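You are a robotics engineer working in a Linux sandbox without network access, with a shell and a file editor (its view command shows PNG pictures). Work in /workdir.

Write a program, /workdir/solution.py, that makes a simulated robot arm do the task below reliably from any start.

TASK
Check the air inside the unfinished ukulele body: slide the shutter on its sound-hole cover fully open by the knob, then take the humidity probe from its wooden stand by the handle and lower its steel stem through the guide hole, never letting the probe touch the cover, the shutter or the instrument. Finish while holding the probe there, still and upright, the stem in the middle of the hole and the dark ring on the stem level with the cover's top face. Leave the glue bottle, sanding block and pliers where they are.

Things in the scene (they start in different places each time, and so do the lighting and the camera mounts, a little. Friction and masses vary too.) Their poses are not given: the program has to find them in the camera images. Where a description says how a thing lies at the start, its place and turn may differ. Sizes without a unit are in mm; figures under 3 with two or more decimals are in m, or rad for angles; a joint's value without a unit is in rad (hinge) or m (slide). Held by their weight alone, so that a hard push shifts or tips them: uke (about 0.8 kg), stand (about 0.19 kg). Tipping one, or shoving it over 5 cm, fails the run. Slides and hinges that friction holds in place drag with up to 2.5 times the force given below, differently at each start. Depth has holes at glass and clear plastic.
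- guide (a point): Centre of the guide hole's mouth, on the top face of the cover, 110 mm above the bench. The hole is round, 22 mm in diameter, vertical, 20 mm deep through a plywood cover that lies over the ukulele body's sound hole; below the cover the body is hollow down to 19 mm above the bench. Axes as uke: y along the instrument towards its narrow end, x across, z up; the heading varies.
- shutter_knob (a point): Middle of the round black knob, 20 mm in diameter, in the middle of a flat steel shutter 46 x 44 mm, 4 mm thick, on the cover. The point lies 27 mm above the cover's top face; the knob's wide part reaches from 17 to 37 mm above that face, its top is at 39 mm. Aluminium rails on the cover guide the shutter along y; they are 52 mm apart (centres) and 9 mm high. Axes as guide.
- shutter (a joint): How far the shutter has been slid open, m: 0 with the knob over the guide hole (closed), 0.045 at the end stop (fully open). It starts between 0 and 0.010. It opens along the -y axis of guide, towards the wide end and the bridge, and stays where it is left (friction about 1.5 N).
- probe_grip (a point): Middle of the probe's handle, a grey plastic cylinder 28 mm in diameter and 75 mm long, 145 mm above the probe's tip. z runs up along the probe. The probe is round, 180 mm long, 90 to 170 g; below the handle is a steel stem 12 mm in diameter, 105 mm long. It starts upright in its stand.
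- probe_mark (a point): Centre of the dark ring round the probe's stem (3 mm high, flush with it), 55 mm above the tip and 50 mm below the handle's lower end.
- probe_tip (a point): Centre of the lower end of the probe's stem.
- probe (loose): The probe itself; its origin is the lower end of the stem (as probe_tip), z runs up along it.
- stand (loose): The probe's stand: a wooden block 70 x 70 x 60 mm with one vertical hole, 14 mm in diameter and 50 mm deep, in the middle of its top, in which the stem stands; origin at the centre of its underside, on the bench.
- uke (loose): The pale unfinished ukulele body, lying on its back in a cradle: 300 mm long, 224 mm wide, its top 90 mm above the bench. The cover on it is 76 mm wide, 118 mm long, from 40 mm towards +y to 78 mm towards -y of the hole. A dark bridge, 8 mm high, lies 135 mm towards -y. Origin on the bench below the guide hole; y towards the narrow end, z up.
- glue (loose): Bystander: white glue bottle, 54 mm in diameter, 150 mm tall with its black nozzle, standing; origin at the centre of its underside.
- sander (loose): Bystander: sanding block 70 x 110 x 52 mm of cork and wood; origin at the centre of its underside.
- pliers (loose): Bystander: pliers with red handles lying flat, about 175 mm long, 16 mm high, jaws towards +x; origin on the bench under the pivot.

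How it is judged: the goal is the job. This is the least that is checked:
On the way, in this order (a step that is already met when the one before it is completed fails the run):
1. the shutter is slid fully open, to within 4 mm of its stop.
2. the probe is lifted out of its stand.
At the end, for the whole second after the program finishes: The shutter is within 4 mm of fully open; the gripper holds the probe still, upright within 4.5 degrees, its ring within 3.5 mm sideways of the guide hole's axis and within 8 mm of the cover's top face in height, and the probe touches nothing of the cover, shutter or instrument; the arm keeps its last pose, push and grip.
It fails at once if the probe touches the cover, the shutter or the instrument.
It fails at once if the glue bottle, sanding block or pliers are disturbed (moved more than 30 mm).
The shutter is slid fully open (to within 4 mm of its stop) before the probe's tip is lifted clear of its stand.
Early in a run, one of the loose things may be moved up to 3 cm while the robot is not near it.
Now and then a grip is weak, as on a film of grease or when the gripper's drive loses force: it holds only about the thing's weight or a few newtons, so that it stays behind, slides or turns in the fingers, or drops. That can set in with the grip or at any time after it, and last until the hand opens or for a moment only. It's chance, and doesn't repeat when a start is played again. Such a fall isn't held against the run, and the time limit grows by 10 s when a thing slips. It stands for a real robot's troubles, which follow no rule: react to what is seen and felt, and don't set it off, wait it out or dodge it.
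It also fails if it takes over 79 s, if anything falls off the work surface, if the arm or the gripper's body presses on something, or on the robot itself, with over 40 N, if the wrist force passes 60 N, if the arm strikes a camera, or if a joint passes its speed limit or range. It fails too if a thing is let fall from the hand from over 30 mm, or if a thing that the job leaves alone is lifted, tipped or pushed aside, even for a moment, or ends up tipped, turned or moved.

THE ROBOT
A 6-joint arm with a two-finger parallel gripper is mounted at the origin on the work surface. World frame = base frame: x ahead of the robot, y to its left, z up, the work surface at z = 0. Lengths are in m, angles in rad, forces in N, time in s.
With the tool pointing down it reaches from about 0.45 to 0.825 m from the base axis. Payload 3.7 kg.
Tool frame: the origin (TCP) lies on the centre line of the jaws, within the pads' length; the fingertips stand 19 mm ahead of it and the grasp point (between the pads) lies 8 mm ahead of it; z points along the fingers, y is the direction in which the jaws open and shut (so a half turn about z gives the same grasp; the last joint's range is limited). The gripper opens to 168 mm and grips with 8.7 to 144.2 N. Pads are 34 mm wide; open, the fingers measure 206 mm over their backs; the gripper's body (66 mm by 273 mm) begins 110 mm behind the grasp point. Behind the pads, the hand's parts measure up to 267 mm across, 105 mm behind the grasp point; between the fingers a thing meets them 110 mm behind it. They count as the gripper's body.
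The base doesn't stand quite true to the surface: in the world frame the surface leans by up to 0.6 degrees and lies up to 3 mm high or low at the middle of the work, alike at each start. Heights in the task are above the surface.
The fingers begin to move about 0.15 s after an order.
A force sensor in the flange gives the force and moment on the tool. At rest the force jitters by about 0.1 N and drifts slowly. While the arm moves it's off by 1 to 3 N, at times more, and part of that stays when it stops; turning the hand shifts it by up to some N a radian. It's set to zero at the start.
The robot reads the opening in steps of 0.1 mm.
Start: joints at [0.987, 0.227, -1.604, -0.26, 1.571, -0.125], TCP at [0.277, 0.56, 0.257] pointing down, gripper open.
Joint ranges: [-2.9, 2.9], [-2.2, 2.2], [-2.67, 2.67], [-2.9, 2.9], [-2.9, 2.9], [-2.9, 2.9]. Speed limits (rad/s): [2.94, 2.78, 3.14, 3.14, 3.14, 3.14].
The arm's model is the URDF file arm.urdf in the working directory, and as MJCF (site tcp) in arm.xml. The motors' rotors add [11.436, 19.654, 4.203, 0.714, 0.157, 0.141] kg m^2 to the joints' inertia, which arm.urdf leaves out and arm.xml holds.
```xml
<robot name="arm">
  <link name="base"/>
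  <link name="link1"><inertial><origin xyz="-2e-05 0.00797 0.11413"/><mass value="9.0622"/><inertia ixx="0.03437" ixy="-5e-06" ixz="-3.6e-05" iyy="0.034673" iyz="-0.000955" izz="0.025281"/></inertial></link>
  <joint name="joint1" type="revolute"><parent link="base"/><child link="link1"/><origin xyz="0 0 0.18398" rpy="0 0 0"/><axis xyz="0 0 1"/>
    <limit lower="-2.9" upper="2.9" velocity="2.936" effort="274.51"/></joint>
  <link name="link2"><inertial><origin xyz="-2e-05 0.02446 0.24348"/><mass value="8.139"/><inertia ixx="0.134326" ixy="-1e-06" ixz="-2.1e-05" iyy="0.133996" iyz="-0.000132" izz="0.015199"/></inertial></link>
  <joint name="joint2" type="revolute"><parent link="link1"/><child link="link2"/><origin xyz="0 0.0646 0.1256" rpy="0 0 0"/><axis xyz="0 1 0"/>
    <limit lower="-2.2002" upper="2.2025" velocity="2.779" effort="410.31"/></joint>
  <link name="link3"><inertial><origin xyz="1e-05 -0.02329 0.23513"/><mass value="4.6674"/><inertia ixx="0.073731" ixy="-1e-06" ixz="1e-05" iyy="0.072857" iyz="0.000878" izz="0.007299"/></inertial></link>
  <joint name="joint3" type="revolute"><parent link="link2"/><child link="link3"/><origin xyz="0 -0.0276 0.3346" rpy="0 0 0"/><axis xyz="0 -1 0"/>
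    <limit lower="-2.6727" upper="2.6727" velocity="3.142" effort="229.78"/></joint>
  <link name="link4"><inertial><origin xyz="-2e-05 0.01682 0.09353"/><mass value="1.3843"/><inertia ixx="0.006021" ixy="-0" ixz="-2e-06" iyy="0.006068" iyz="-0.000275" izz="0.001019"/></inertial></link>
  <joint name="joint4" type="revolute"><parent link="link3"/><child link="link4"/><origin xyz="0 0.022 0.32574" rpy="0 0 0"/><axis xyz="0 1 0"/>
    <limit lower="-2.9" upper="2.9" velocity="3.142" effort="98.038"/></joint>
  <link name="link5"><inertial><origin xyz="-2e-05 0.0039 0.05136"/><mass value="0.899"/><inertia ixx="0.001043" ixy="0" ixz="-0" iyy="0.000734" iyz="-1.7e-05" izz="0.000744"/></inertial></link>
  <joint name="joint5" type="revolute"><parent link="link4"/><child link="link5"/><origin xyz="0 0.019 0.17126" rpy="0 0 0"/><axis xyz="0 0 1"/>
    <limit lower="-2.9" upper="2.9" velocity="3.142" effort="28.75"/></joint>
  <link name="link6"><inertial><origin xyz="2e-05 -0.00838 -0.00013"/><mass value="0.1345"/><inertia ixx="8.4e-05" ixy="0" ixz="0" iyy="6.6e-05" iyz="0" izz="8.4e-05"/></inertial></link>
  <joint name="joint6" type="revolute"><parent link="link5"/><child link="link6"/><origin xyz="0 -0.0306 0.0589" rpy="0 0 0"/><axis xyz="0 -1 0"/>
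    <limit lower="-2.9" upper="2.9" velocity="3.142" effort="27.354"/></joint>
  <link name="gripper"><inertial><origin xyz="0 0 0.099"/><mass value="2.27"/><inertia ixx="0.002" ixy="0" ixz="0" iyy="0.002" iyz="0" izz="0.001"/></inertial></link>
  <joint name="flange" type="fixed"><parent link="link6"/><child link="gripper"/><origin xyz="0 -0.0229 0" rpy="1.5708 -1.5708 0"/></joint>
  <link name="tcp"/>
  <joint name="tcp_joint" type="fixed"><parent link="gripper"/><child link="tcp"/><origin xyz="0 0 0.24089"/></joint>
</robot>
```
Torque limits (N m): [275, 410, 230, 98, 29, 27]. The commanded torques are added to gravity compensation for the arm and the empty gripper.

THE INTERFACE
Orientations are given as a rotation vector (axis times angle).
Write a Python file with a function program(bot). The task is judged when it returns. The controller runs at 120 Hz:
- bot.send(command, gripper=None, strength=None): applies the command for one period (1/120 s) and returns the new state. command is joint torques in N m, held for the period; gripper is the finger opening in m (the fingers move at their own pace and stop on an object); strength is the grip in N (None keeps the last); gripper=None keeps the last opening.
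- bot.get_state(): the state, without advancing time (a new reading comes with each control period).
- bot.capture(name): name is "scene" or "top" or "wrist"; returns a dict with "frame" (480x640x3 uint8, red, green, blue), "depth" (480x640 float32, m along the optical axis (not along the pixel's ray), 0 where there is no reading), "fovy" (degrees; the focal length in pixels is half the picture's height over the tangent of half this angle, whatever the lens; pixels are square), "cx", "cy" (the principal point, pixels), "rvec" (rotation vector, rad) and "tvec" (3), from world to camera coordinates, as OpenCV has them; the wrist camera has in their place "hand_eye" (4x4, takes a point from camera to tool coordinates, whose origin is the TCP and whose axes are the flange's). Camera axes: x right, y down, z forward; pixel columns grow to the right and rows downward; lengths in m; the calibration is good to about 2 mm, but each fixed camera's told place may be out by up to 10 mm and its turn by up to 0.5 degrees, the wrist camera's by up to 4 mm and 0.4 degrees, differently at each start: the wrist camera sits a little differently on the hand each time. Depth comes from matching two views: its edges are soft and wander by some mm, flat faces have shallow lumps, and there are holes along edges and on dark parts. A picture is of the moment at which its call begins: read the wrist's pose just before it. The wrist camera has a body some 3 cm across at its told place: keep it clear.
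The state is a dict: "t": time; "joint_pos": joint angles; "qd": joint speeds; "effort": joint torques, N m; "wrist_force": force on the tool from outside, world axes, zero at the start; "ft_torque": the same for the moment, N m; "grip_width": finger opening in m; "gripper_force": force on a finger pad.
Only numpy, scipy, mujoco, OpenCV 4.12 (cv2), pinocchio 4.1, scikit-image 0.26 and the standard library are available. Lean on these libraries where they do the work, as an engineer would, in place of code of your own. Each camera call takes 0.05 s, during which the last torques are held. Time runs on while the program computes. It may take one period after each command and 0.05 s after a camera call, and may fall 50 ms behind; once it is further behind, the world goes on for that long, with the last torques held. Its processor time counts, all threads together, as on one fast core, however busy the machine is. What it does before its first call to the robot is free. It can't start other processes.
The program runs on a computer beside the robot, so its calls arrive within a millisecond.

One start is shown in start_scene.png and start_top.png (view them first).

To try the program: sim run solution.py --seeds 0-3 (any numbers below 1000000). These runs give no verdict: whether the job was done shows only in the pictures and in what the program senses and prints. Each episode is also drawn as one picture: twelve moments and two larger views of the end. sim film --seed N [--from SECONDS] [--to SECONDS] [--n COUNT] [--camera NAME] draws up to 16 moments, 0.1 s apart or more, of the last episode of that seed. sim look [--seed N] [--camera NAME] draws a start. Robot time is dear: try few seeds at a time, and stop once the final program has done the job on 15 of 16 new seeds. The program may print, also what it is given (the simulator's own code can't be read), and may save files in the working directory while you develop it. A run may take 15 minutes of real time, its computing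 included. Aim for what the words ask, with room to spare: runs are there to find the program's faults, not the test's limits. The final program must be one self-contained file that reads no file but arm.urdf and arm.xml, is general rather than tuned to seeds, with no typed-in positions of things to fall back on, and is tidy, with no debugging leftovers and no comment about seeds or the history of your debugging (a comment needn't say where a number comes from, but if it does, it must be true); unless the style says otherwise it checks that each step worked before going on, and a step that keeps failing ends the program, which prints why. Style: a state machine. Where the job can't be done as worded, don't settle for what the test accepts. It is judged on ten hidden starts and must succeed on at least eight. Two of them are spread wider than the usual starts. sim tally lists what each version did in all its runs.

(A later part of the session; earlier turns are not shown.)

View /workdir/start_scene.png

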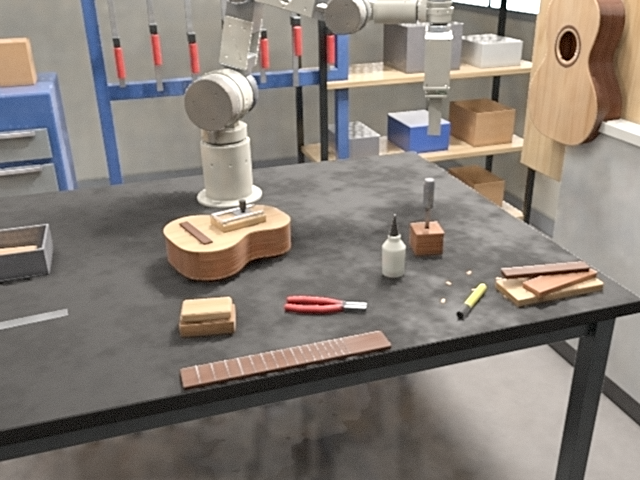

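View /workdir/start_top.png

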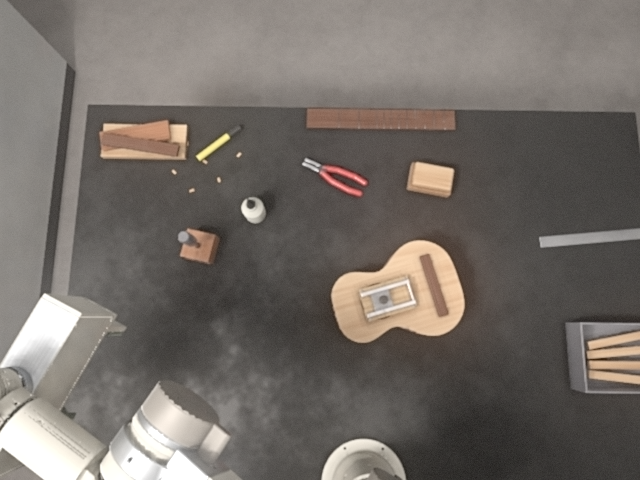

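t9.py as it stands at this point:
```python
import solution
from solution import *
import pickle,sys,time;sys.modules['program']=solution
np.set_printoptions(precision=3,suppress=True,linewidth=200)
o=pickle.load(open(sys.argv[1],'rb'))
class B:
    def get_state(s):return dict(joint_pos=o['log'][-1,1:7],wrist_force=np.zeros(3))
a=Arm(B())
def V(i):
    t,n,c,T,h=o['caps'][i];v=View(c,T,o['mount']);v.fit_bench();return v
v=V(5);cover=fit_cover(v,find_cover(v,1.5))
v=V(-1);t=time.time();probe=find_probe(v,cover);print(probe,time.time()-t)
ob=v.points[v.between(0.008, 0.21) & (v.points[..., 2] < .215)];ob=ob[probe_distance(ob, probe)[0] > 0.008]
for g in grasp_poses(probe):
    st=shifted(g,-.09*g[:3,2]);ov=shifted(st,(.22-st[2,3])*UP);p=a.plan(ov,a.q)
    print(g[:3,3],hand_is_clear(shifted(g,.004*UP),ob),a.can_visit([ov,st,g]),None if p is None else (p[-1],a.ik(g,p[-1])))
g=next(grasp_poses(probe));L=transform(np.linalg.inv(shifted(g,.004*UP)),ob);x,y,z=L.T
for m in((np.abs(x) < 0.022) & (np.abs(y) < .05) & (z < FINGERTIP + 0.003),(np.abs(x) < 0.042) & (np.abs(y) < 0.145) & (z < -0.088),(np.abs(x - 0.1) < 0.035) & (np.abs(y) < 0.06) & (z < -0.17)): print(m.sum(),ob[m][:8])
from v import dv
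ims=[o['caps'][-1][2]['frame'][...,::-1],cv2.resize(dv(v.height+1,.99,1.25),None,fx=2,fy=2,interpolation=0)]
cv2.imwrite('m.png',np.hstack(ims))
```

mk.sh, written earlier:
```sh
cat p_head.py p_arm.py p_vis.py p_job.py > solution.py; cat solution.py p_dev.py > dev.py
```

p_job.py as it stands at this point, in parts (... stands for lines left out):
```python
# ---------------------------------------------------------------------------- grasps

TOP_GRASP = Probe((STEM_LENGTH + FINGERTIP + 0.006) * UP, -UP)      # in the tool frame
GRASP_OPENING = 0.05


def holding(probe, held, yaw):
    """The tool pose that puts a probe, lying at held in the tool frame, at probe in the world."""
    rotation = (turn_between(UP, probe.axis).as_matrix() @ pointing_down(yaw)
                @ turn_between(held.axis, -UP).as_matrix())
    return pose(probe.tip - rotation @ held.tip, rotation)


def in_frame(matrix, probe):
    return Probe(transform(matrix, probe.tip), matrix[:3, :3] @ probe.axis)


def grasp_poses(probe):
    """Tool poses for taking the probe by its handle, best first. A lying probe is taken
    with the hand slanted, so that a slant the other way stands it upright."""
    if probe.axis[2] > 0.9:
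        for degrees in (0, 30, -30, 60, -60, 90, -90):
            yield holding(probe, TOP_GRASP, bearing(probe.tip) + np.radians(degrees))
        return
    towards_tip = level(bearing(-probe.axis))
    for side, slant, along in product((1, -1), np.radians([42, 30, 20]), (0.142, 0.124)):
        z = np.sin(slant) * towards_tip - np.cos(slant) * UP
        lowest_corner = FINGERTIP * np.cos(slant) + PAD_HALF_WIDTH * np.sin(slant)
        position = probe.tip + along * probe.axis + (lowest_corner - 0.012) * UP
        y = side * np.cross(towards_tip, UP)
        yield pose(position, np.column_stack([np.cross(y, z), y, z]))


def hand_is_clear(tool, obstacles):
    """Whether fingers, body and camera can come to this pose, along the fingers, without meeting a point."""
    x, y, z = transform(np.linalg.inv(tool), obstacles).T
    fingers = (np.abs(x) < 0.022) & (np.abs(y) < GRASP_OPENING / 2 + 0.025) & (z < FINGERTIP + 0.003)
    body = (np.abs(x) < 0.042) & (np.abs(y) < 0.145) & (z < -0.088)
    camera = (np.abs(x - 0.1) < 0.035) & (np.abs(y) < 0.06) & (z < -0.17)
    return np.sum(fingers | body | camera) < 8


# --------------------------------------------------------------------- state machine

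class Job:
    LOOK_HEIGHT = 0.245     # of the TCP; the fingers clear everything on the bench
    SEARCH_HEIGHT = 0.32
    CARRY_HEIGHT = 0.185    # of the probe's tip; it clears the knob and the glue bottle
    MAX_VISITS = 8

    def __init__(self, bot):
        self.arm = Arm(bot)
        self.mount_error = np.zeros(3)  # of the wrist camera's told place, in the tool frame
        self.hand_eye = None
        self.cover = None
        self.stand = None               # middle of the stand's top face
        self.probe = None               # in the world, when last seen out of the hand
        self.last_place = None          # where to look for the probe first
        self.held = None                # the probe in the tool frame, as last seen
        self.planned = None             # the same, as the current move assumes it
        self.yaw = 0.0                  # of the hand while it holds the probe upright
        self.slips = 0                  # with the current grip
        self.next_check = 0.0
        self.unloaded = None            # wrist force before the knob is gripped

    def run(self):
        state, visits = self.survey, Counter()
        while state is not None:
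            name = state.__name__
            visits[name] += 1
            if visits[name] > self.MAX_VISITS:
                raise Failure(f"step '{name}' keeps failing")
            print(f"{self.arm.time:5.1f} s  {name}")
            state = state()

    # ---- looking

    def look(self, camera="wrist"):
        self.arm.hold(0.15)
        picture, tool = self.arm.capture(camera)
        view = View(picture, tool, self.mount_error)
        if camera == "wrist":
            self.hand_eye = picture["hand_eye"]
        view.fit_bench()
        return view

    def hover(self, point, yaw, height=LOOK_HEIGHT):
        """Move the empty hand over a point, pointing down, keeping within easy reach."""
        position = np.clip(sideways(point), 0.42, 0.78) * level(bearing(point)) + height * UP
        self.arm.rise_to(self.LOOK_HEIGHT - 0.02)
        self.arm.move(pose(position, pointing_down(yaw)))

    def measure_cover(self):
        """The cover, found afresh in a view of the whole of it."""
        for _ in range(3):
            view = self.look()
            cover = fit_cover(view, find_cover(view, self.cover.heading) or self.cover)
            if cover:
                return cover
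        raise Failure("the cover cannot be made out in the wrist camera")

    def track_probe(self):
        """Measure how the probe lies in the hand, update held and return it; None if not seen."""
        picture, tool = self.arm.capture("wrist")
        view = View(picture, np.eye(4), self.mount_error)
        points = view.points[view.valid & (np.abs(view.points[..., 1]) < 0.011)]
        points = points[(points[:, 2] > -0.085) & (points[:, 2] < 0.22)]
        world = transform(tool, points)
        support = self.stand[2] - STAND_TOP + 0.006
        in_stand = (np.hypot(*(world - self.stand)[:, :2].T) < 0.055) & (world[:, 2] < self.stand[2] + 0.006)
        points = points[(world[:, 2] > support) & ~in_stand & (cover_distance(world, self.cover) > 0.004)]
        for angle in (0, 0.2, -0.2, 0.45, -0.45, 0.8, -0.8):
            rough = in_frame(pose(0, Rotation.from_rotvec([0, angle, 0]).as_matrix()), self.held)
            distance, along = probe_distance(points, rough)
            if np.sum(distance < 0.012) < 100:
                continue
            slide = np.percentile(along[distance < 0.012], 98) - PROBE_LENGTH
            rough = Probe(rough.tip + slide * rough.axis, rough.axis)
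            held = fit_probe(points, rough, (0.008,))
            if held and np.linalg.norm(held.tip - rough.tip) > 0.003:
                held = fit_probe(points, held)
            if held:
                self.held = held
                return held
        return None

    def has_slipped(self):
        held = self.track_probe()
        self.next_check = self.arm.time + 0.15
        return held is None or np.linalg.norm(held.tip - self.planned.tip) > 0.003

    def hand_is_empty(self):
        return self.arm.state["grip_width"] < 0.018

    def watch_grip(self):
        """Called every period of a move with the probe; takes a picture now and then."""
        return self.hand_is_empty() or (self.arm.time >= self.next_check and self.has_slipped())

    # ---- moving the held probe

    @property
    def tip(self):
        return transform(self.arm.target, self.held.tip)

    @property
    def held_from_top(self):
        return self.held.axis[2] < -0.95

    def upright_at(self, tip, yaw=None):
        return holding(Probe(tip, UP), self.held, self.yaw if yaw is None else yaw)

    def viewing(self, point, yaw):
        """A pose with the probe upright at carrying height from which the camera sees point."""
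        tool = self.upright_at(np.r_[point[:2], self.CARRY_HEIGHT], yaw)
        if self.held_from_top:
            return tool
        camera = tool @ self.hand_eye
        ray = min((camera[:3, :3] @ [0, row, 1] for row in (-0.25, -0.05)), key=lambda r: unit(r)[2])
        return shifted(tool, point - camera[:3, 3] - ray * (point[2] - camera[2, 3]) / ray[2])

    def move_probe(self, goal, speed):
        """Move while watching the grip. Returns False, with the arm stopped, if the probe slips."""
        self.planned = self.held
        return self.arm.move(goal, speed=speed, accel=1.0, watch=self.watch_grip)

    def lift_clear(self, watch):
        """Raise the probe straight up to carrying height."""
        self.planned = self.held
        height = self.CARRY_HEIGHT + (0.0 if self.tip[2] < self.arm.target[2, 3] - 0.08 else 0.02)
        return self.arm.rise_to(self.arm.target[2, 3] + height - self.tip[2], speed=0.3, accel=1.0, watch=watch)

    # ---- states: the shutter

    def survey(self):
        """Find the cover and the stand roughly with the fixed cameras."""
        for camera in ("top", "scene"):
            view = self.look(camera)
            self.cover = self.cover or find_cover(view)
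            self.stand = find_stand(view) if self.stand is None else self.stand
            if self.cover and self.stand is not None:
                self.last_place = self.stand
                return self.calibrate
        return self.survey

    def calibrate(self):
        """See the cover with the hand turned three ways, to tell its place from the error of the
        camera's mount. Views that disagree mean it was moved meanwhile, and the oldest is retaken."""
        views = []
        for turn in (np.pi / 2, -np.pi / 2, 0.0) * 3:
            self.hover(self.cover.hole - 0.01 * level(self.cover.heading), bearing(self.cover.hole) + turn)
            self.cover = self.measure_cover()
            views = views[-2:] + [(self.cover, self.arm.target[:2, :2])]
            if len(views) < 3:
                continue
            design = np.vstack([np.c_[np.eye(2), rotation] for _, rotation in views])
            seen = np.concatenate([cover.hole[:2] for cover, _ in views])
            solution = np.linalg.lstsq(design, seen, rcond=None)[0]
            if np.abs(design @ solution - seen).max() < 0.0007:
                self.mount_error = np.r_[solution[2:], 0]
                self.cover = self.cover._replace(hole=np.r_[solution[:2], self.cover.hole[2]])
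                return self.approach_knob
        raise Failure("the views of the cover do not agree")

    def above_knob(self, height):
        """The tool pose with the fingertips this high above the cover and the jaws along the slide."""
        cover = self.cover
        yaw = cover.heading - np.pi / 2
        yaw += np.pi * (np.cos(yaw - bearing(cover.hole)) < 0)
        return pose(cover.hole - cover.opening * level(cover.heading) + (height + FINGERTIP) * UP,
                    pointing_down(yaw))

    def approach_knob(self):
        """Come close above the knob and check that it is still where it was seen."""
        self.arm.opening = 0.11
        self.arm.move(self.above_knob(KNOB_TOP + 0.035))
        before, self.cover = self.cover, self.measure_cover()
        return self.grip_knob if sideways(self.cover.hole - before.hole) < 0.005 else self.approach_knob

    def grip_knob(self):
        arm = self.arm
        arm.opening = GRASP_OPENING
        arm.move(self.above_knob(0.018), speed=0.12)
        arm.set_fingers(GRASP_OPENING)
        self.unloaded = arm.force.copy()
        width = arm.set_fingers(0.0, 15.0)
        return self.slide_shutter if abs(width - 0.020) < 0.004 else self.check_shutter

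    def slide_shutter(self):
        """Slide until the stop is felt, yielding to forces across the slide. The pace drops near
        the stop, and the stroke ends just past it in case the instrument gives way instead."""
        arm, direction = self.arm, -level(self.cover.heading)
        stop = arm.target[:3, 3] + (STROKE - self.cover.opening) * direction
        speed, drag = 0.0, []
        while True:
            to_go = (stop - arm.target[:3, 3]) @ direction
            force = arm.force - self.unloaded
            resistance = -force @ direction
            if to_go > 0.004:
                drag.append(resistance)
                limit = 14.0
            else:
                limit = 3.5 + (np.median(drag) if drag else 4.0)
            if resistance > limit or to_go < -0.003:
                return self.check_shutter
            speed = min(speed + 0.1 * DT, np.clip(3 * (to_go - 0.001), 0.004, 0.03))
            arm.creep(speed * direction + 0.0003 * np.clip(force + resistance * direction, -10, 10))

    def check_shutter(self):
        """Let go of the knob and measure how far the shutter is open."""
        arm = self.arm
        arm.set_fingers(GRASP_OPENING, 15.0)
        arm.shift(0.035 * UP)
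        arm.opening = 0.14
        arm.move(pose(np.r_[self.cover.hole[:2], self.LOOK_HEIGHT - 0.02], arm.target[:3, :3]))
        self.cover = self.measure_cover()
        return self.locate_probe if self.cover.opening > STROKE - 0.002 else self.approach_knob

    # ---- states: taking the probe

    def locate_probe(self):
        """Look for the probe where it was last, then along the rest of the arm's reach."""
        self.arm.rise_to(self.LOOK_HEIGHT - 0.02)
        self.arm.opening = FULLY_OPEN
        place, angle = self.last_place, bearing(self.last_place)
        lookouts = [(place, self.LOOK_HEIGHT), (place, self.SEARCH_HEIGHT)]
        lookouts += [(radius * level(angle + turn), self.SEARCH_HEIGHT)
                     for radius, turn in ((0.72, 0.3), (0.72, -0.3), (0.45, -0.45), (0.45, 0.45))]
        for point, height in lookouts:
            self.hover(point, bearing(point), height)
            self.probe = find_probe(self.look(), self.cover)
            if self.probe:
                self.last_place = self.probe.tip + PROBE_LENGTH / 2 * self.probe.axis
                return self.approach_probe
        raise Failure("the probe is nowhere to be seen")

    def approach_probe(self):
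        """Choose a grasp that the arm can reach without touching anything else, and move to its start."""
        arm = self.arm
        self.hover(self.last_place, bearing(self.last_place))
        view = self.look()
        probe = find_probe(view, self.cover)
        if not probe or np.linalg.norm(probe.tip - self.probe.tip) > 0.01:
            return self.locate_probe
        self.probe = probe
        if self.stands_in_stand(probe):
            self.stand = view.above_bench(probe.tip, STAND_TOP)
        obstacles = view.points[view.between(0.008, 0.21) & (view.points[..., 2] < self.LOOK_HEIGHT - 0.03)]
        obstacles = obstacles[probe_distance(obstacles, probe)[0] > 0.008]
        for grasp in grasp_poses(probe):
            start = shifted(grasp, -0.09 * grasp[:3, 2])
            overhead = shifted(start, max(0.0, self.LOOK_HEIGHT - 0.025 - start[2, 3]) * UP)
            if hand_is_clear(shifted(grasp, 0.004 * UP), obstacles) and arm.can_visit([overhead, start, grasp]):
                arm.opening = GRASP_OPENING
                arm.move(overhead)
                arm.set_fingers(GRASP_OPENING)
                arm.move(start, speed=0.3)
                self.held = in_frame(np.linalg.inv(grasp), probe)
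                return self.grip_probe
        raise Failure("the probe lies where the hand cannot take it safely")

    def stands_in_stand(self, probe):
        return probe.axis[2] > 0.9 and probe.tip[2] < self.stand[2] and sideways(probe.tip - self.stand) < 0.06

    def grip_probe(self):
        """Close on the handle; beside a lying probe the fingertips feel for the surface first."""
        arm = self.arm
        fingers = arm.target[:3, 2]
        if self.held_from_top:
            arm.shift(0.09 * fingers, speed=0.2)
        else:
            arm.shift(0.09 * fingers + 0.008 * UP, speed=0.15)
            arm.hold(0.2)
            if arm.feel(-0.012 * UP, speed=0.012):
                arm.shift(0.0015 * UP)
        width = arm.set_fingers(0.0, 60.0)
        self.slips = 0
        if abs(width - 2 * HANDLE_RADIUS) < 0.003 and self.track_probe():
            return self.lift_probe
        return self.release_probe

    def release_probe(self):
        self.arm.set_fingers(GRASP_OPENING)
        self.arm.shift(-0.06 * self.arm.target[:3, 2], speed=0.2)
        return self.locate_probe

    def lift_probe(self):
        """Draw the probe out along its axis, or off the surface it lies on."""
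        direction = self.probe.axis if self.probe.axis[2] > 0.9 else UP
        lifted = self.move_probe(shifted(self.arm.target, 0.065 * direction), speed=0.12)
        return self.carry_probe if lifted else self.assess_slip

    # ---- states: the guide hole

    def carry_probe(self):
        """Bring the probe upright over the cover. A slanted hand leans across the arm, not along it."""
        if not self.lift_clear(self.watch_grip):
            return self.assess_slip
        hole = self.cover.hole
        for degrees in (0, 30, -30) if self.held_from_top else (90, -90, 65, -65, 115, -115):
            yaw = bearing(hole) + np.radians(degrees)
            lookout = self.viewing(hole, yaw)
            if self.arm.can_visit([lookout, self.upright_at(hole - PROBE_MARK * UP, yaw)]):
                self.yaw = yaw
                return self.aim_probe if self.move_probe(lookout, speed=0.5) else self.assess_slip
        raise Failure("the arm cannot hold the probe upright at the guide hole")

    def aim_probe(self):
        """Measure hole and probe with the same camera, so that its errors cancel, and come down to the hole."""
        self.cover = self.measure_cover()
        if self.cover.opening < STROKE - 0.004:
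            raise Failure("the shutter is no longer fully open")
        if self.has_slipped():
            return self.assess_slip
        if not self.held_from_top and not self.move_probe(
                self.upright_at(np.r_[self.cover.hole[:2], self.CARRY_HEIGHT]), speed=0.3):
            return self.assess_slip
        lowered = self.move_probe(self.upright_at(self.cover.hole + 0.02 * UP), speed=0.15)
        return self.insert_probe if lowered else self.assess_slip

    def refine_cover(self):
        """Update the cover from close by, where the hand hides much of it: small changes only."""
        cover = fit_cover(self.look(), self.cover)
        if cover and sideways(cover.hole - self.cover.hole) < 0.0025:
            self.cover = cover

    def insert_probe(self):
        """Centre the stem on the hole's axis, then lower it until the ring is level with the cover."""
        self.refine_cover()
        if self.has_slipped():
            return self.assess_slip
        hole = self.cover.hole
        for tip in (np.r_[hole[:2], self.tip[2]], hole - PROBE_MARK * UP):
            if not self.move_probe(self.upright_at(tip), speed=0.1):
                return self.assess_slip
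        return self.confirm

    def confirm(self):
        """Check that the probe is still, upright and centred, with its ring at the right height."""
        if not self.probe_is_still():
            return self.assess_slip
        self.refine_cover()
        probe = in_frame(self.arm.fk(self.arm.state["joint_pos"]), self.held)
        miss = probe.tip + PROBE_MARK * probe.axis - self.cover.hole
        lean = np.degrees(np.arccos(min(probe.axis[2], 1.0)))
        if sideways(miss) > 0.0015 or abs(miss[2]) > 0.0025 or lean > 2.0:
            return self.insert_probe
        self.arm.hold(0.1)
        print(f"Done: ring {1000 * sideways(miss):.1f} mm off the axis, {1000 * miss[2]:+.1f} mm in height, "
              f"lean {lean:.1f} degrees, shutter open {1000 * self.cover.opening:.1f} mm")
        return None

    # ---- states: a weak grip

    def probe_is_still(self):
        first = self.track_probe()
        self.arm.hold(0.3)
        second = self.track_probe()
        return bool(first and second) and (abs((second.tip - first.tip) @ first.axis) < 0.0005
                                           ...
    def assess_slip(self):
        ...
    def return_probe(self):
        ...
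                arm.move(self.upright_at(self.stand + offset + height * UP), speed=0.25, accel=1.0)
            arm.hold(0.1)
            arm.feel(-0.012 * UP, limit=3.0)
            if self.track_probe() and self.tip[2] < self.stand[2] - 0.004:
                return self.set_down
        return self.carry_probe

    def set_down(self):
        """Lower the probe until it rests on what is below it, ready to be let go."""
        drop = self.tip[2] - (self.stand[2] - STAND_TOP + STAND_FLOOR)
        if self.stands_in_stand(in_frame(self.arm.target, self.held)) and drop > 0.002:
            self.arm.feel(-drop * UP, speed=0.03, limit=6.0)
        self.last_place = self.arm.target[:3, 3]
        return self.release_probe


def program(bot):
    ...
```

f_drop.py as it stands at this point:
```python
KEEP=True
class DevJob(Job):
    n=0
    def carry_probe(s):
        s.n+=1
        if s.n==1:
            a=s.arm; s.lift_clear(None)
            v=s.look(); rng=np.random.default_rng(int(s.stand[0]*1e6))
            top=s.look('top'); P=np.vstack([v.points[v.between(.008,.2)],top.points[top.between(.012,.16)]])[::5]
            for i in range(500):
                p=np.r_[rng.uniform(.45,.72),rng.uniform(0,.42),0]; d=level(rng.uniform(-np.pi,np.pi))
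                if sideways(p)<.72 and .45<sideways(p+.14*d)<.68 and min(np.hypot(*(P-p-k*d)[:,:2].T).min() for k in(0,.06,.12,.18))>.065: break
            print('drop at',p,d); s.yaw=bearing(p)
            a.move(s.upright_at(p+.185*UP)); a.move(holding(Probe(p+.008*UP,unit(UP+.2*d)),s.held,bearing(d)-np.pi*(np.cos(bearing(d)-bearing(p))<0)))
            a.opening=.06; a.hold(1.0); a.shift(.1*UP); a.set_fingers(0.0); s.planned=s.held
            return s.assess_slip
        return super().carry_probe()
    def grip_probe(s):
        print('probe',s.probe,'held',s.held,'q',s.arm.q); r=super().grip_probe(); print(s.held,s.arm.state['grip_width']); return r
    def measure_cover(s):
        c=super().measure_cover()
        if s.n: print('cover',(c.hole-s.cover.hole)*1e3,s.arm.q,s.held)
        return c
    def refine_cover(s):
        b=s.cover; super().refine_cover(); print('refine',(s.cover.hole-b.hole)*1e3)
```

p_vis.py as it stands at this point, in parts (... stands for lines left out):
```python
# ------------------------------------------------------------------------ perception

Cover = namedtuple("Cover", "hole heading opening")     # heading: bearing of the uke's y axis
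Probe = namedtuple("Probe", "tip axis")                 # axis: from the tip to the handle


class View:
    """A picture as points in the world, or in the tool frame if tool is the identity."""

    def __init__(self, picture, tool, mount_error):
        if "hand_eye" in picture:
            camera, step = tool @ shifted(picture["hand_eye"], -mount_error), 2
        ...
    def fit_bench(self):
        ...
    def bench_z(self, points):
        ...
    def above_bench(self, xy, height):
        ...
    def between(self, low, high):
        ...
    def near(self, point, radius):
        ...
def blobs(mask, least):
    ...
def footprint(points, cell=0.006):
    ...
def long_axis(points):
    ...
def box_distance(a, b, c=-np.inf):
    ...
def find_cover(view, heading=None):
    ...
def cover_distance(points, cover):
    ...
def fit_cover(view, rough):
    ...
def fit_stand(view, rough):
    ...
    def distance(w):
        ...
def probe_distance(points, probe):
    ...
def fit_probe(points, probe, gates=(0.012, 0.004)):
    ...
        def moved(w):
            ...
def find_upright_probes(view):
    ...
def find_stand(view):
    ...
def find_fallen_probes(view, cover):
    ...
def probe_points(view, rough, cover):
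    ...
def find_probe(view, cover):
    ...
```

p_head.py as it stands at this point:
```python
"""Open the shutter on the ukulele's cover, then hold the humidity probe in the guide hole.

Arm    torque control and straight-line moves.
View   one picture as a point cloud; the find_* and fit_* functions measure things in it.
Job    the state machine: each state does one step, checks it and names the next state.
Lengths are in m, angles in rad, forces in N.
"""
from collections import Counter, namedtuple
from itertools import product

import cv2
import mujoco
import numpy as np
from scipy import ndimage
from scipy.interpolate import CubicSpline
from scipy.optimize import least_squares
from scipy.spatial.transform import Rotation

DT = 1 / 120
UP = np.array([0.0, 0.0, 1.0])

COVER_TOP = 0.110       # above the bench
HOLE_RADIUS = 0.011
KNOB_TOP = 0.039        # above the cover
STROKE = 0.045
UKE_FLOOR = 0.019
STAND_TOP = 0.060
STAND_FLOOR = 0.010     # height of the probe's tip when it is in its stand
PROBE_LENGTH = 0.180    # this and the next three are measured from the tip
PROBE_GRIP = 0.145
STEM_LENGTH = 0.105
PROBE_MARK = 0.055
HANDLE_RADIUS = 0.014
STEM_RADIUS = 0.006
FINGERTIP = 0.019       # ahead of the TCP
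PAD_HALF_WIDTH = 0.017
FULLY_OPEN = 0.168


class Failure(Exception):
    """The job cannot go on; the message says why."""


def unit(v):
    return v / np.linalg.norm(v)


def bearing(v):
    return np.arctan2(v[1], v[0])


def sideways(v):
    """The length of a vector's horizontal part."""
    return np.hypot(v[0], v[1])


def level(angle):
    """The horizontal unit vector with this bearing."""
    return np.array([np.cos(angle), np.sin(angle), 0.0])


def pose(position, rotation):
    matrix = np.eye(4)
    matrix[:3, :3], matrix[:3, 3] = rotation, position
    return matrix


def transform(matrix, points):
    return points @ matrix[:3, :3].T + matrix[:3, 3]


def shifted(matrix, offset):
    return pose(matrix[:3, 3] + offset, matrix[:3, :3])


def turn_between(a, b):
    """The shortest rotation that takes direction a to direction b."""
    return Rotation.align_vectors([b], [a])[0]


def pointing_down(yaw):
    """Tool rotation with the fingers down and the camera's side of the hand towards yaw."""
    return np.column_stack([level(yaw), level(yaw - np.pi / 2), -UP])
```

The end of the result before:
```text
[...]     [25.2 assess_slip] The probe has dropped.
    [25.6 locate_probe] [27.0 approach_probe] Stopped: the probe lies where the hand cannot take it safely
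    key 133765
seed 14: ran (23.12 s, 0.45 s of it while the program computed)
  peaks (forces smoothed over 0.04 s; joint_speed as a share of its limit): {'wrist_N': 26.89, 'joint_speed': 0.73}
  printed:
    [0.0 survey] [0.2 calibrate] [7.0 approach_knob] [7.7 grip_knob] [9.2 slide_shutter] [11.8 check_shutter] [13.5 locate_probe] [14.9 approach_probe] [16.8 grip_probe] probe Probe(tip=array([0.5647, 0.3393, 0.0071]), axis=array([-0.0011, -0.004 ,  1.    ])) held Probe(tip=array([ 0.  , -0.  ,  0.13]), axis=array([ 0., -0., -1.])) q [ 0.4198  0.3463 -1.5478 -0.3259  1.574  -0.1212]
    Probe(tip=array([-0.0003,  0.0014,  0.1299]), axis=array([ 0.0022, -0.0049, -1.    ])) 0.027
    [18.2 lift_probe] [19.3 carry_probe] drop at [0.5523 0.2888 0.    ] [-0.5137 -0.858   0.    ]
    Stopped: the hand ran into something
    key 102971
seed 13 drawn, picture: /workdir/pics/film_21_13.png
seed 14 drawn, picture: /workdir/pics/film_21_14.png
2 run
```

```bash
cd /workdir; python t9.py d/r133765.pkl | cut -c1-150
```

View /workdir/m.png

```text
Probe(tip=array([0.527, 0.07 , 0.013]), axis=array([ 0.009,  1.   , -0.006])) 0.12524151802062988
[0.529 0.212 0.026] False True (array([ 0.614,  0.562, -1.153,  0.339,  0.996,  2.339]), array([ 0.54 ,  0.709, -1.607, -0.306,  0.964,  2.26 ]))
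[0.529 0.194 0.026] False True (array([ 0.593,  0.521, -1.224,  0.297,  0.987,  2.317]), array([ 0.517,  0.688, -1.66 , -0.353,  0.954,  2.234]))
[0.529 0.212 0.025] False True (array([ 0.534,  0.386, -1.429,  0.046,  1.129,  2.18 ]), array([ 0.474,  0.622, -1.785, -0.574,  1.112,  2.115]))
[0.529 0.194 0.025] False True (array([ 0.511,  0.354, -1.482,  0.015,  1.122,  2.155]), array([ 0.448,  0.606, -1.827, -0.613,  1.106,  2.088]))
[0.529 0.212 0.024] False True (array([ 0.452,  0.27 , -1.609, -0.147,  1.259,  2.057]), array([ 0.407,  0.574, -1.903, -0.761,  1.253,  2.01 ]))
[0.529 0.194 0.024] False True (array([ 0.426,  0.243, -1.65 , -0.169,  1.255,  2.03 ]), array([ 0.379,  0.561, -1.939, -0.792,  1.249,  1.982]))
[0.529 0.212 0.026] False True (array([ 0.614,  0.562, -1.153,  0.339,  0.996, -0.802]), array([ 0.54 ,  0.709, -1.607, -0.306,  0.964, -0.881]))
[0.529 0.194 0.026] False True (array([ 0.593,  0.521, -1.224,  0.297,  0.987, -0.825]), array([ 0.517,  0.688, -1.66 , -0.353,  0.954, -0.907]))
[0.529 0.212 0.025] False True (array([ 0.534,  0.386, -1.429,  0.046,  1.129, -0.962]), array([ 0.474,  0.622, -1.785, -0.574,  1.112, -1.026]))
[0.529 0.194 0.025] False True (array([ 0.511,  0.354, -1.482,  0.015,  1.122, -0.987]), array([ 0.448,  0.606, -1.827, -0.613,  1.106, -1.054]))
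[0.529 0.212 0.024] False True (array([ 0.452,  0.27 , -1.609, -0.147,  1.259, -1.085]), array([ 0.407,  0.574, -1.903, -0.761,  1.253, -1.132]))
[0.529 0.194 0.024] False True (array([ 0.426,  0.243, -1.65 , -0.169,  1.255, -1.112]), array([ 0.379,  0.561, -1.939, -0.792,  1.249, -1.16 ]))
0 []
414 [[0.473 0.305 0.069]
 [0.472 0.303 0.068]
 [0.47  0.309 0.074]
 [0.47  0.306 0.072]
 [0.47  0.305 0.071]
 [0.47  0.304 0.07 ]
 [0.471 0.303 0.069]
 [0.471 0.301 0.069]]
1 [[0.498 0.276 0.207]]
```

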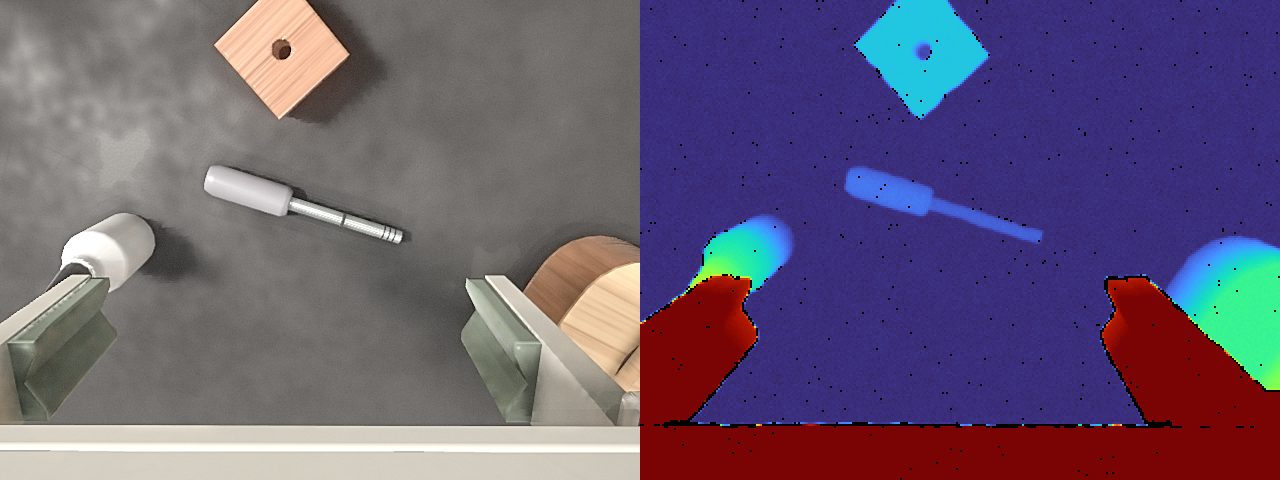

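```bash
cd /workdir; python - <<'E'
s=open('p_job.py').read()
a=s.index('def grasp_poses');b=s.index('# --------------------------------------------------------------------- state machine')
s=s[:a]+'''def top_grasps(probe):
    """Tool poses for taking the upright probe, best first."""
    for degrees in (0, 30, -30, 60, -60, 90, -90):
        yield holding(probe, TOP_GRASP, bearing(probe.tip) + np.radians(degrees))


def lying_grasps(probe, slants, sides=(1,)):
    """Tool poses for taking the lying probe by its handle, the fingers slanted towards its tip.
    On side 1 the camera looks along the stem; side -1 is the same grasp after a half turn."""
    towards_tip = level(bearing(-probe.axis))
    for slant, along, side in product(np.radians(slants), (0.142, 0.124), sides):
        y, z = side * np.cross(towards_tip, UP), np.sin(slant) * towards_tip - np.cos(slant) * UP
        lowest_corner = FINGERTIP * np.cos(slant) + PAD_HALF_WIDTH * abs(np.sin(slant))
        position = probe.tip + along * probe.axis + (lowest_corner - 0.012) * UP
        yield pose(position, np.column_stack([np.cross(y, z), y, z]))


def hand_is_clear(tool, obstacles, margin=0.005):
    """Whether fingers, body and camera can come to this pose, along the fingers, without meeting a point."""
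    x, y, z = transform(np.linalg.inv(shifted(tool, 0.004 * UP)), obstacles).T
    x_size, y_size = np.abs(x) - margin, np.abs(y) - margin
    fingers = (x_size < PAD_HALF_WIDTH) & (y_size < GRASP_OPENING / 2 + 0.02) & (z < FINGERTIP)
    body = (x_size < 0.035) & (y_size < 0.138) & (z < -0.095 + margin)
    camera = (np.abs(x - 0.1) < 0.03 + margin) & (y_size < 0.055) & (z < -0.17)
    return np.sum(fingers | body | camera) < 3


'''+s[b:]
s=s.replace('''GRASP_OPENING = 0.05
''','''GRASP_OPENING = 0.05
APPROACH = 0.09                 # length of the last, straight stretch to a grasp
RAISING_SLANTS = (42, 30)       # degrees; a slant the other way then stands the probe upright
MOVING_SLANTS = (0, -15, 15)    # these need less room, but only serve to lay it elsewhere
''')
a=s.index('    def approach_probe');b=s.index('    def stands_in_stand')
s=s[:a]+'''    def approach_probe(self):
        """Choose a grasp that the arm can reach without touching anything else, and move to its start."""
        arm, place = self.arm, self.last_place
        upright = self.probe.axis[2] > 0.9
        views = []
        for turn in () if upright else (1.2, -1.2):
            self.hover(place, bearing(place) + turn, self.SEARCH_HEIGHT)
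            views.append(self.look())
        self.hover(place, bearing(place))
        views.append(self.look())
        probe = find_probe(views[-1], self.cover)
        if not probe or np.linalg.norm(probe.tip - self.probe.tip) > 0.01:
            return self.locate_probe
        self.probe = probe
        self.surroundings = map_surroundings(views, probe)
        if self.stands_in_stand(probe):
            self.stand = views[-1].above_bench(probe.tip, STAND_TOP)
        grasps = top_grasps(probe) if upright else chain(lying_grasps(probe, RAISING_SLANTS),
                                                         lying_grasps(probe, MOVING_SLANTS, (1, -1)))
        for grasp in grasps:
            if self.can_use(grasp):
                overhead, start, _ = self.way_to(grasp)
                arm.opening = GRASP_OPENING
                arm.move(overhead)
                arm.set_fingers(GRASP_OPENING)
                arm.move(start, speed=0.3)
                self.held = in_frame(np.linalg.inv(grasp), probe)
                return self.grip_probe
        raise Failure("the probe lies where the hand cannot take it safely")

    def way_to(self, grasp):
        start = shifted(grasp, -APPROACH * grasp[:3, 2])
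        return shifted(start, max(0.0, self.LOOK_HEIGHT - 0.025 - start[2, 3]) * UP), start, grasp

    def can_use(self, grasp, margin=0.005):
        way = self.way_to(grasp)
        return (all(hand_is_clear(tool, self.surroundings.obstacles, margin) for tool in way[::-1])
                and self.arm.can_visit(way))

'''+s[b:]
a=s.index('    def grip_probe');b=s.index('    def release_probe')
s=s[:a]+'''    def come_down(self):
        """Cover the last stretch to a lying probe's grasp, feeling for the surface at the end."""
        arm = self.arm
        arm.shift(APPROACH * arm.target[:3, 2] + 0.008 * UP, speed=0.15)
        arm.hold(0.2)
        if arm.feel(-0.012 * UP, speed=0.012):
            arm.shift(0.001 * UP)

    def grip_probe(self):
        arm = self.arm
        if self.held_from_top:
            arm.shift(APPROACH * arm.target[:3, 2], speed=0.2)
        else:
            self.come_down()
        width = arm.set_fingers(0.0, 60.0)
        self.slips = 0
        if abs(width - 2 * HANDLE_RADIUS) > 0.003:
            return self.release_probe
        if self.held.axis[2] > -0.4:
            return self.relay_probe
        return self.lift_probe if self.track_probe() else self.release_probe

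'''+s[b:]
s=s.replace('''    # ---- states: a weak grip
''','''    # ---- states: a weak grip
''')
s=s.replace('''    def set_down(self):''','''    def relay_probe(self):
        """Lay the fallen probe down again at the nearest free place with room for a slanted grasp."""
        arm, (obstacles, bench) = self.arm, self.surroundings
        grip = self.probe.tip + PROBE_GRIP * self.probe.axis
        from_tool = np.linalg.inv(arm.target)
        arm.rise_to(self.LOOK_HEIGHT, speed=0.3)
        if self.hand_is_empty():
            return self.locate_probe
        seen_free = KDTree(bench[:, :2])
        places = [radius * level(bearing(grip) + turn)
                  for radius in (0.5, 0.55, 0.6, 0.65) for turn in np.arange(-0.4, 0.41, 0.1)]
        places.sort(key=lambda place: sideways(place - grip))
        for place, turn in product(places, np.radians([0, 45, -45, 90, -90, 135, -135, 180])):
            axis = level(bearing(self.probe.axis) + turn)
            gaps, nearest = seen_free.query([(place + along * axis)[:2] for along in np.linspace(-0.16, 0.05, 8)])
            probe = Probe(place - PROBE_GRIP * axis + (bench[nearest, 2].mean() + HANDLE_RADIUS) * UP, axis)
            if gaps.max() > 0.012 or probe_distance(obstacles, probe)[0].min(initial=1) < 0.025:
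                continue
            rotation = (Rotation.from_rotvec(turn * UP) * turn_between(self.probe.axis, level(bearing(self.probe.axis))))
            rotation = rotation.as_matrix() @ from_tool[:3, :3].T
            release = pose(probe.tip - rotation @ self.held.tip, rotation)
            if self.can_use(next(lying_grasps(probe, RAISING_SLANTS)), 0.015) and self.can_use(release, 0.01):
                for tool in self.way_to(release)[:2]:
                    arm.move(tool, speed=0.3)
                self.come_down()
                self.last_place = place
                return self.release_probe
        raise Failure("there is no free place to lay the probe down")

    def set_down(self):''')
s=s.replace('''            rotation = (Rotation.from_rotvec(turn * UP) * turn_between(self.probe.axis, level(bearing(self.probe.axis))))
            rotation = rotation.as_matrix() @ from_tool[:3, :3].T
''','''            rotation = Rotation.from_rotvec(turn * UP).as_matrix() @ levelled
''')
s=s.replace('''        from_tool = np.linalg.inv(arm.target)
''','''        levelled = turn_between(self.probe.axis, level(bearing(self.probe.axis))).as_matrix() @ arm.target[:3, :3]
''')
s=s.replace('''        self.last_place = None ''','''        self.surroundings = None        # of the probe, when last seen out of the hand
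        self.last_place = None ''')
open('p_job.py','w').write(s)
s=open('p_vis.py').read()
s=s.replace('''# axis: from the tip to the handle
''','''# axis: from the tip to the handle
Surroundings = namedtuple("Surroundings", "obstacles bench")
''')
s+='''def map_surroundings(views, probe):
    """Points on the things round the probe, and on the bare bench, thinned out."""
    def thinned(points, cell):
        return points[np.unique(np.floor(points / cell) @ [1, 1e3, 1e6], return_index=True)[1]]

    # Opening the mask drops the stray depths along the fingers' edges.
    things = np.vstack([v.points[ndimage.binary_opening(v.between(0.008, 0.18))] for v in views])
    bench = np.vstack([v.points[v.between(-0.003, 0.003)][::5] for v in views])
    return Surroundings(thinned(things[probe_distance(things, probe)[0] > 0.008], 0.005), thinned(bench, 0.01))


'''
open('p_vis.py','w').write(s)
s=open('p_head.py').read()
s=s.replace("import product","import chain, product").replace("from scipy.spatial.transform","from scipy.spatial import KDTree\nfrom scipy.spatial.transform")
open('p_head.py','w').write(s)
s=open('f_drop.py').read()
s=s.replace("P=np.vstack([","P=np.vstack([s.surroundings.obstacles,")
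open('f_drop.py','w').write(s)
E
sh mk.sh; cat dev.py f_drop.py > dev_d.py; sim run dev_d.py --seeds 12-13
```

```text
seed 12: stopped at 47.58 s: the program stopped with an error, or used up its computing time (47.58 s, 1.18 s of it while the program computed)
  peaks (forces smoothed over 0.04 s; joint_speed as a share of its limit): {'wrist_N': 7.8, 'joint_speed': 0.73}
  printed:
    Traceback (most recent call last):
      File "/workdir/dev_d.py", line 1051, in program
        _pk.dump(dict(log=np.array(r.log),caps=keep,mount=j.mount_error),open('d/r%s.pkl'%key,'wb'))
        ~~~~~~~~^^^^^^^^^^^^^^^^^^^^^^^^^^^^^^^^^^^^^^^^^^^^^^^^^^^^^^^^^^^^^^^^^^^^^^^^^^^^^^^^^^^^
    OSError: [Errno 27] File too large
    [0.0 survey] [0.2 calibrate] [7.0 approach_knob] [7.6 grip_knob] [9.1 slide_shutter] [11.3 check_shutter] [12.9 locate_probe] [14.6 approach_probe] [16.6 grip_probe] probe Probe(tip=array([0.5482, 0.3707, 0.0098]), axis=array([-0.0047, -0.0005,  1.    ])) held Probe(tip=array([-0.  ,  0.  ,  0.13]), axis=array([-0., -0., -1.])) q [ 0.4778  0.351  -1.5336 -0.3183  1.5691 -0.1168]
    Probe(tip=array([-0.0009,  0.0003,  0.1304]), axis=array([ 0.0069,  0.0043, -1.    ])) 0.027
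    [18.0 lift_probe] [19.0 carry_probe] drop at [0.5416 0.0916 0.    ] [0.5669 0.8238 0.    ]
    [24.7 assess_slip] The probe has dropped.
    [25.1 locate_probe] [26.2 approach_probe] [35.2 grip_probe] probe Probe(tip=array([0.5447, 0.0959, 0.0148]), axis=array([ 0.5515,  0.8342, -0.0006])) held Probe(tip=array([0.1009, 0.    , 0.0732]), axis=array([-0.8663, -0.    , -0.4995])) q [ 0.3667  0.9382 -0.7834  0.2885  1.276   2.5879]
    Probe(tip=array([0.1006, 0.001 , 0.0679]), axis=array([-0.8686, -0.0015, -0.4954])) 0.02724
    [38.0 lift_probe] [39.1 carry_probe] [42.7 aim_probe] cover [ 1.0465  3.5784 -2.2997] [ 0.378   0.7224 -0.7056  0.8795  0.7351 -0.6892] Probe(tip=array([0.1008, 0.001 , 0.0681]), axis=array([-0.8677, -0.001 , -0.4971]))
    [44.8 insert_probe] refine [ 0.2343 -0.0505 -0.1048]
    [46.8 confirm] refine [ 0.1784 -0.0268  0.023 ]
    Done: ring 0.2 mm off the axis, -0.2 mm in height, lean 0.1 degrees, shutter open 44.9 mm
    key 113740
seed 13: stopped at 47.14 s: the program stopped with an error, or used up its computing time (47.14 s, 1.45 s of it while the program computed)
  peaks (forces smoothed over 0.04 s; joint_speed as a share of its limit): {'wrist_N': 7.3, 'joint_speed': 0.73}
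  printed:
    Traceback (most recent call last):
      File "/workdir/dev_d.py", line 1051, in program
        _pk.dump(dict(log=np.array(r.log),caps=keep,mount=j.mount_error),open('d/r%s.pkl'%key,'wb'))
        ~~~~~~~~^^^^^^^^^^^^^^^^^^^^^^^^^^^^^^^^^^^^^^^^^^^^^^^^^^^^^^^^^^^^^^^^^^^^^^^^^^^^^^^^^^^^
    OSError: [Errno 27] File too large
    [0.0 survey] [0.2 calibrate] [7.4 approach_knob] [8.0 grip_knob] [9.5 slide_shutter] [11.7 check_shutter] [13.4 locate_probe] [14.8 approach_probe] [16.8 grip_probe] probe Probe(tip=array([0.6486, 0.2109, 0.0088]), axis=array([-0.0098,  0.0073,  0.9999])) held Probe(tip=array([0.  , 0.  , 0.13]), axis=array([-0.,  0., -1.])) q [ 0.2067  0.4066 -1.4621 -0.306   1.5617 -0.1077]
    Probe(tip=array([-0.0009, -0.0001,  0.13  ]), axis=array([ 0.0034, -0.0014, -1.    ])) 0.027
    [18.2 lift_probe] [19.3 carry_probe] drop at [0.6983 0.3744 0.    ] [-0.6138  0.7895  0.    ]
    [25.9 assess_slip] The probe has dropped.
    [26.2 locate_probe] [27.7 approach_probe] [35.2 grip_probe] probe Probe(tip=array([0.6924, 0.3825, 0.0108]), axis=array([-0.6395,  0.7688, -0.0048])) held Probe(tip=array([0.0969, 0.    , 0.1045]), axis=array([-0.7463, -0.    , -0.6656])) q [ 0.9101  1.032  -0.9437 -0.2142  0.8585  1.8581]
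    Probe(tip=array([0.0988, 0.0008, 0.1024]), axis=array([-0.7485, -0.0066, -0.6631])) 0.027120000000000002
    [38.3 lift_probe] [39.4 carry_probe] [42.5 aim_probe] cover [ 0.7895  2.1199 -1.2407] [ 0.1576  0.2221 -1.3707  0.4566  0.8456 -0.9136] Probe(tip=array([0.0994, 0.0003, 0.1028]), axis=array([-0.748 , -0.0026, -0.6637]))
    [44.4 insert_probe] refine [-0.5008  0.1679  0.5213]
    [46.4 confirm] refine [-0.1765 -0.2034  0.1479]
    Done: ring 0.5 mm off the axis, +0.2 mm in height, lean 0.0 degrees, shutter open 45.3 mm
    key 133765
seed 12 drawn, picture: /workdir/pics/film_23_12.png
seed 13 drawn, picture: /workdir/pics/film_23_13.png
2 run
```

View /workdir/pics/film_23_12.png

View /workdir/pics/film_23_13.png

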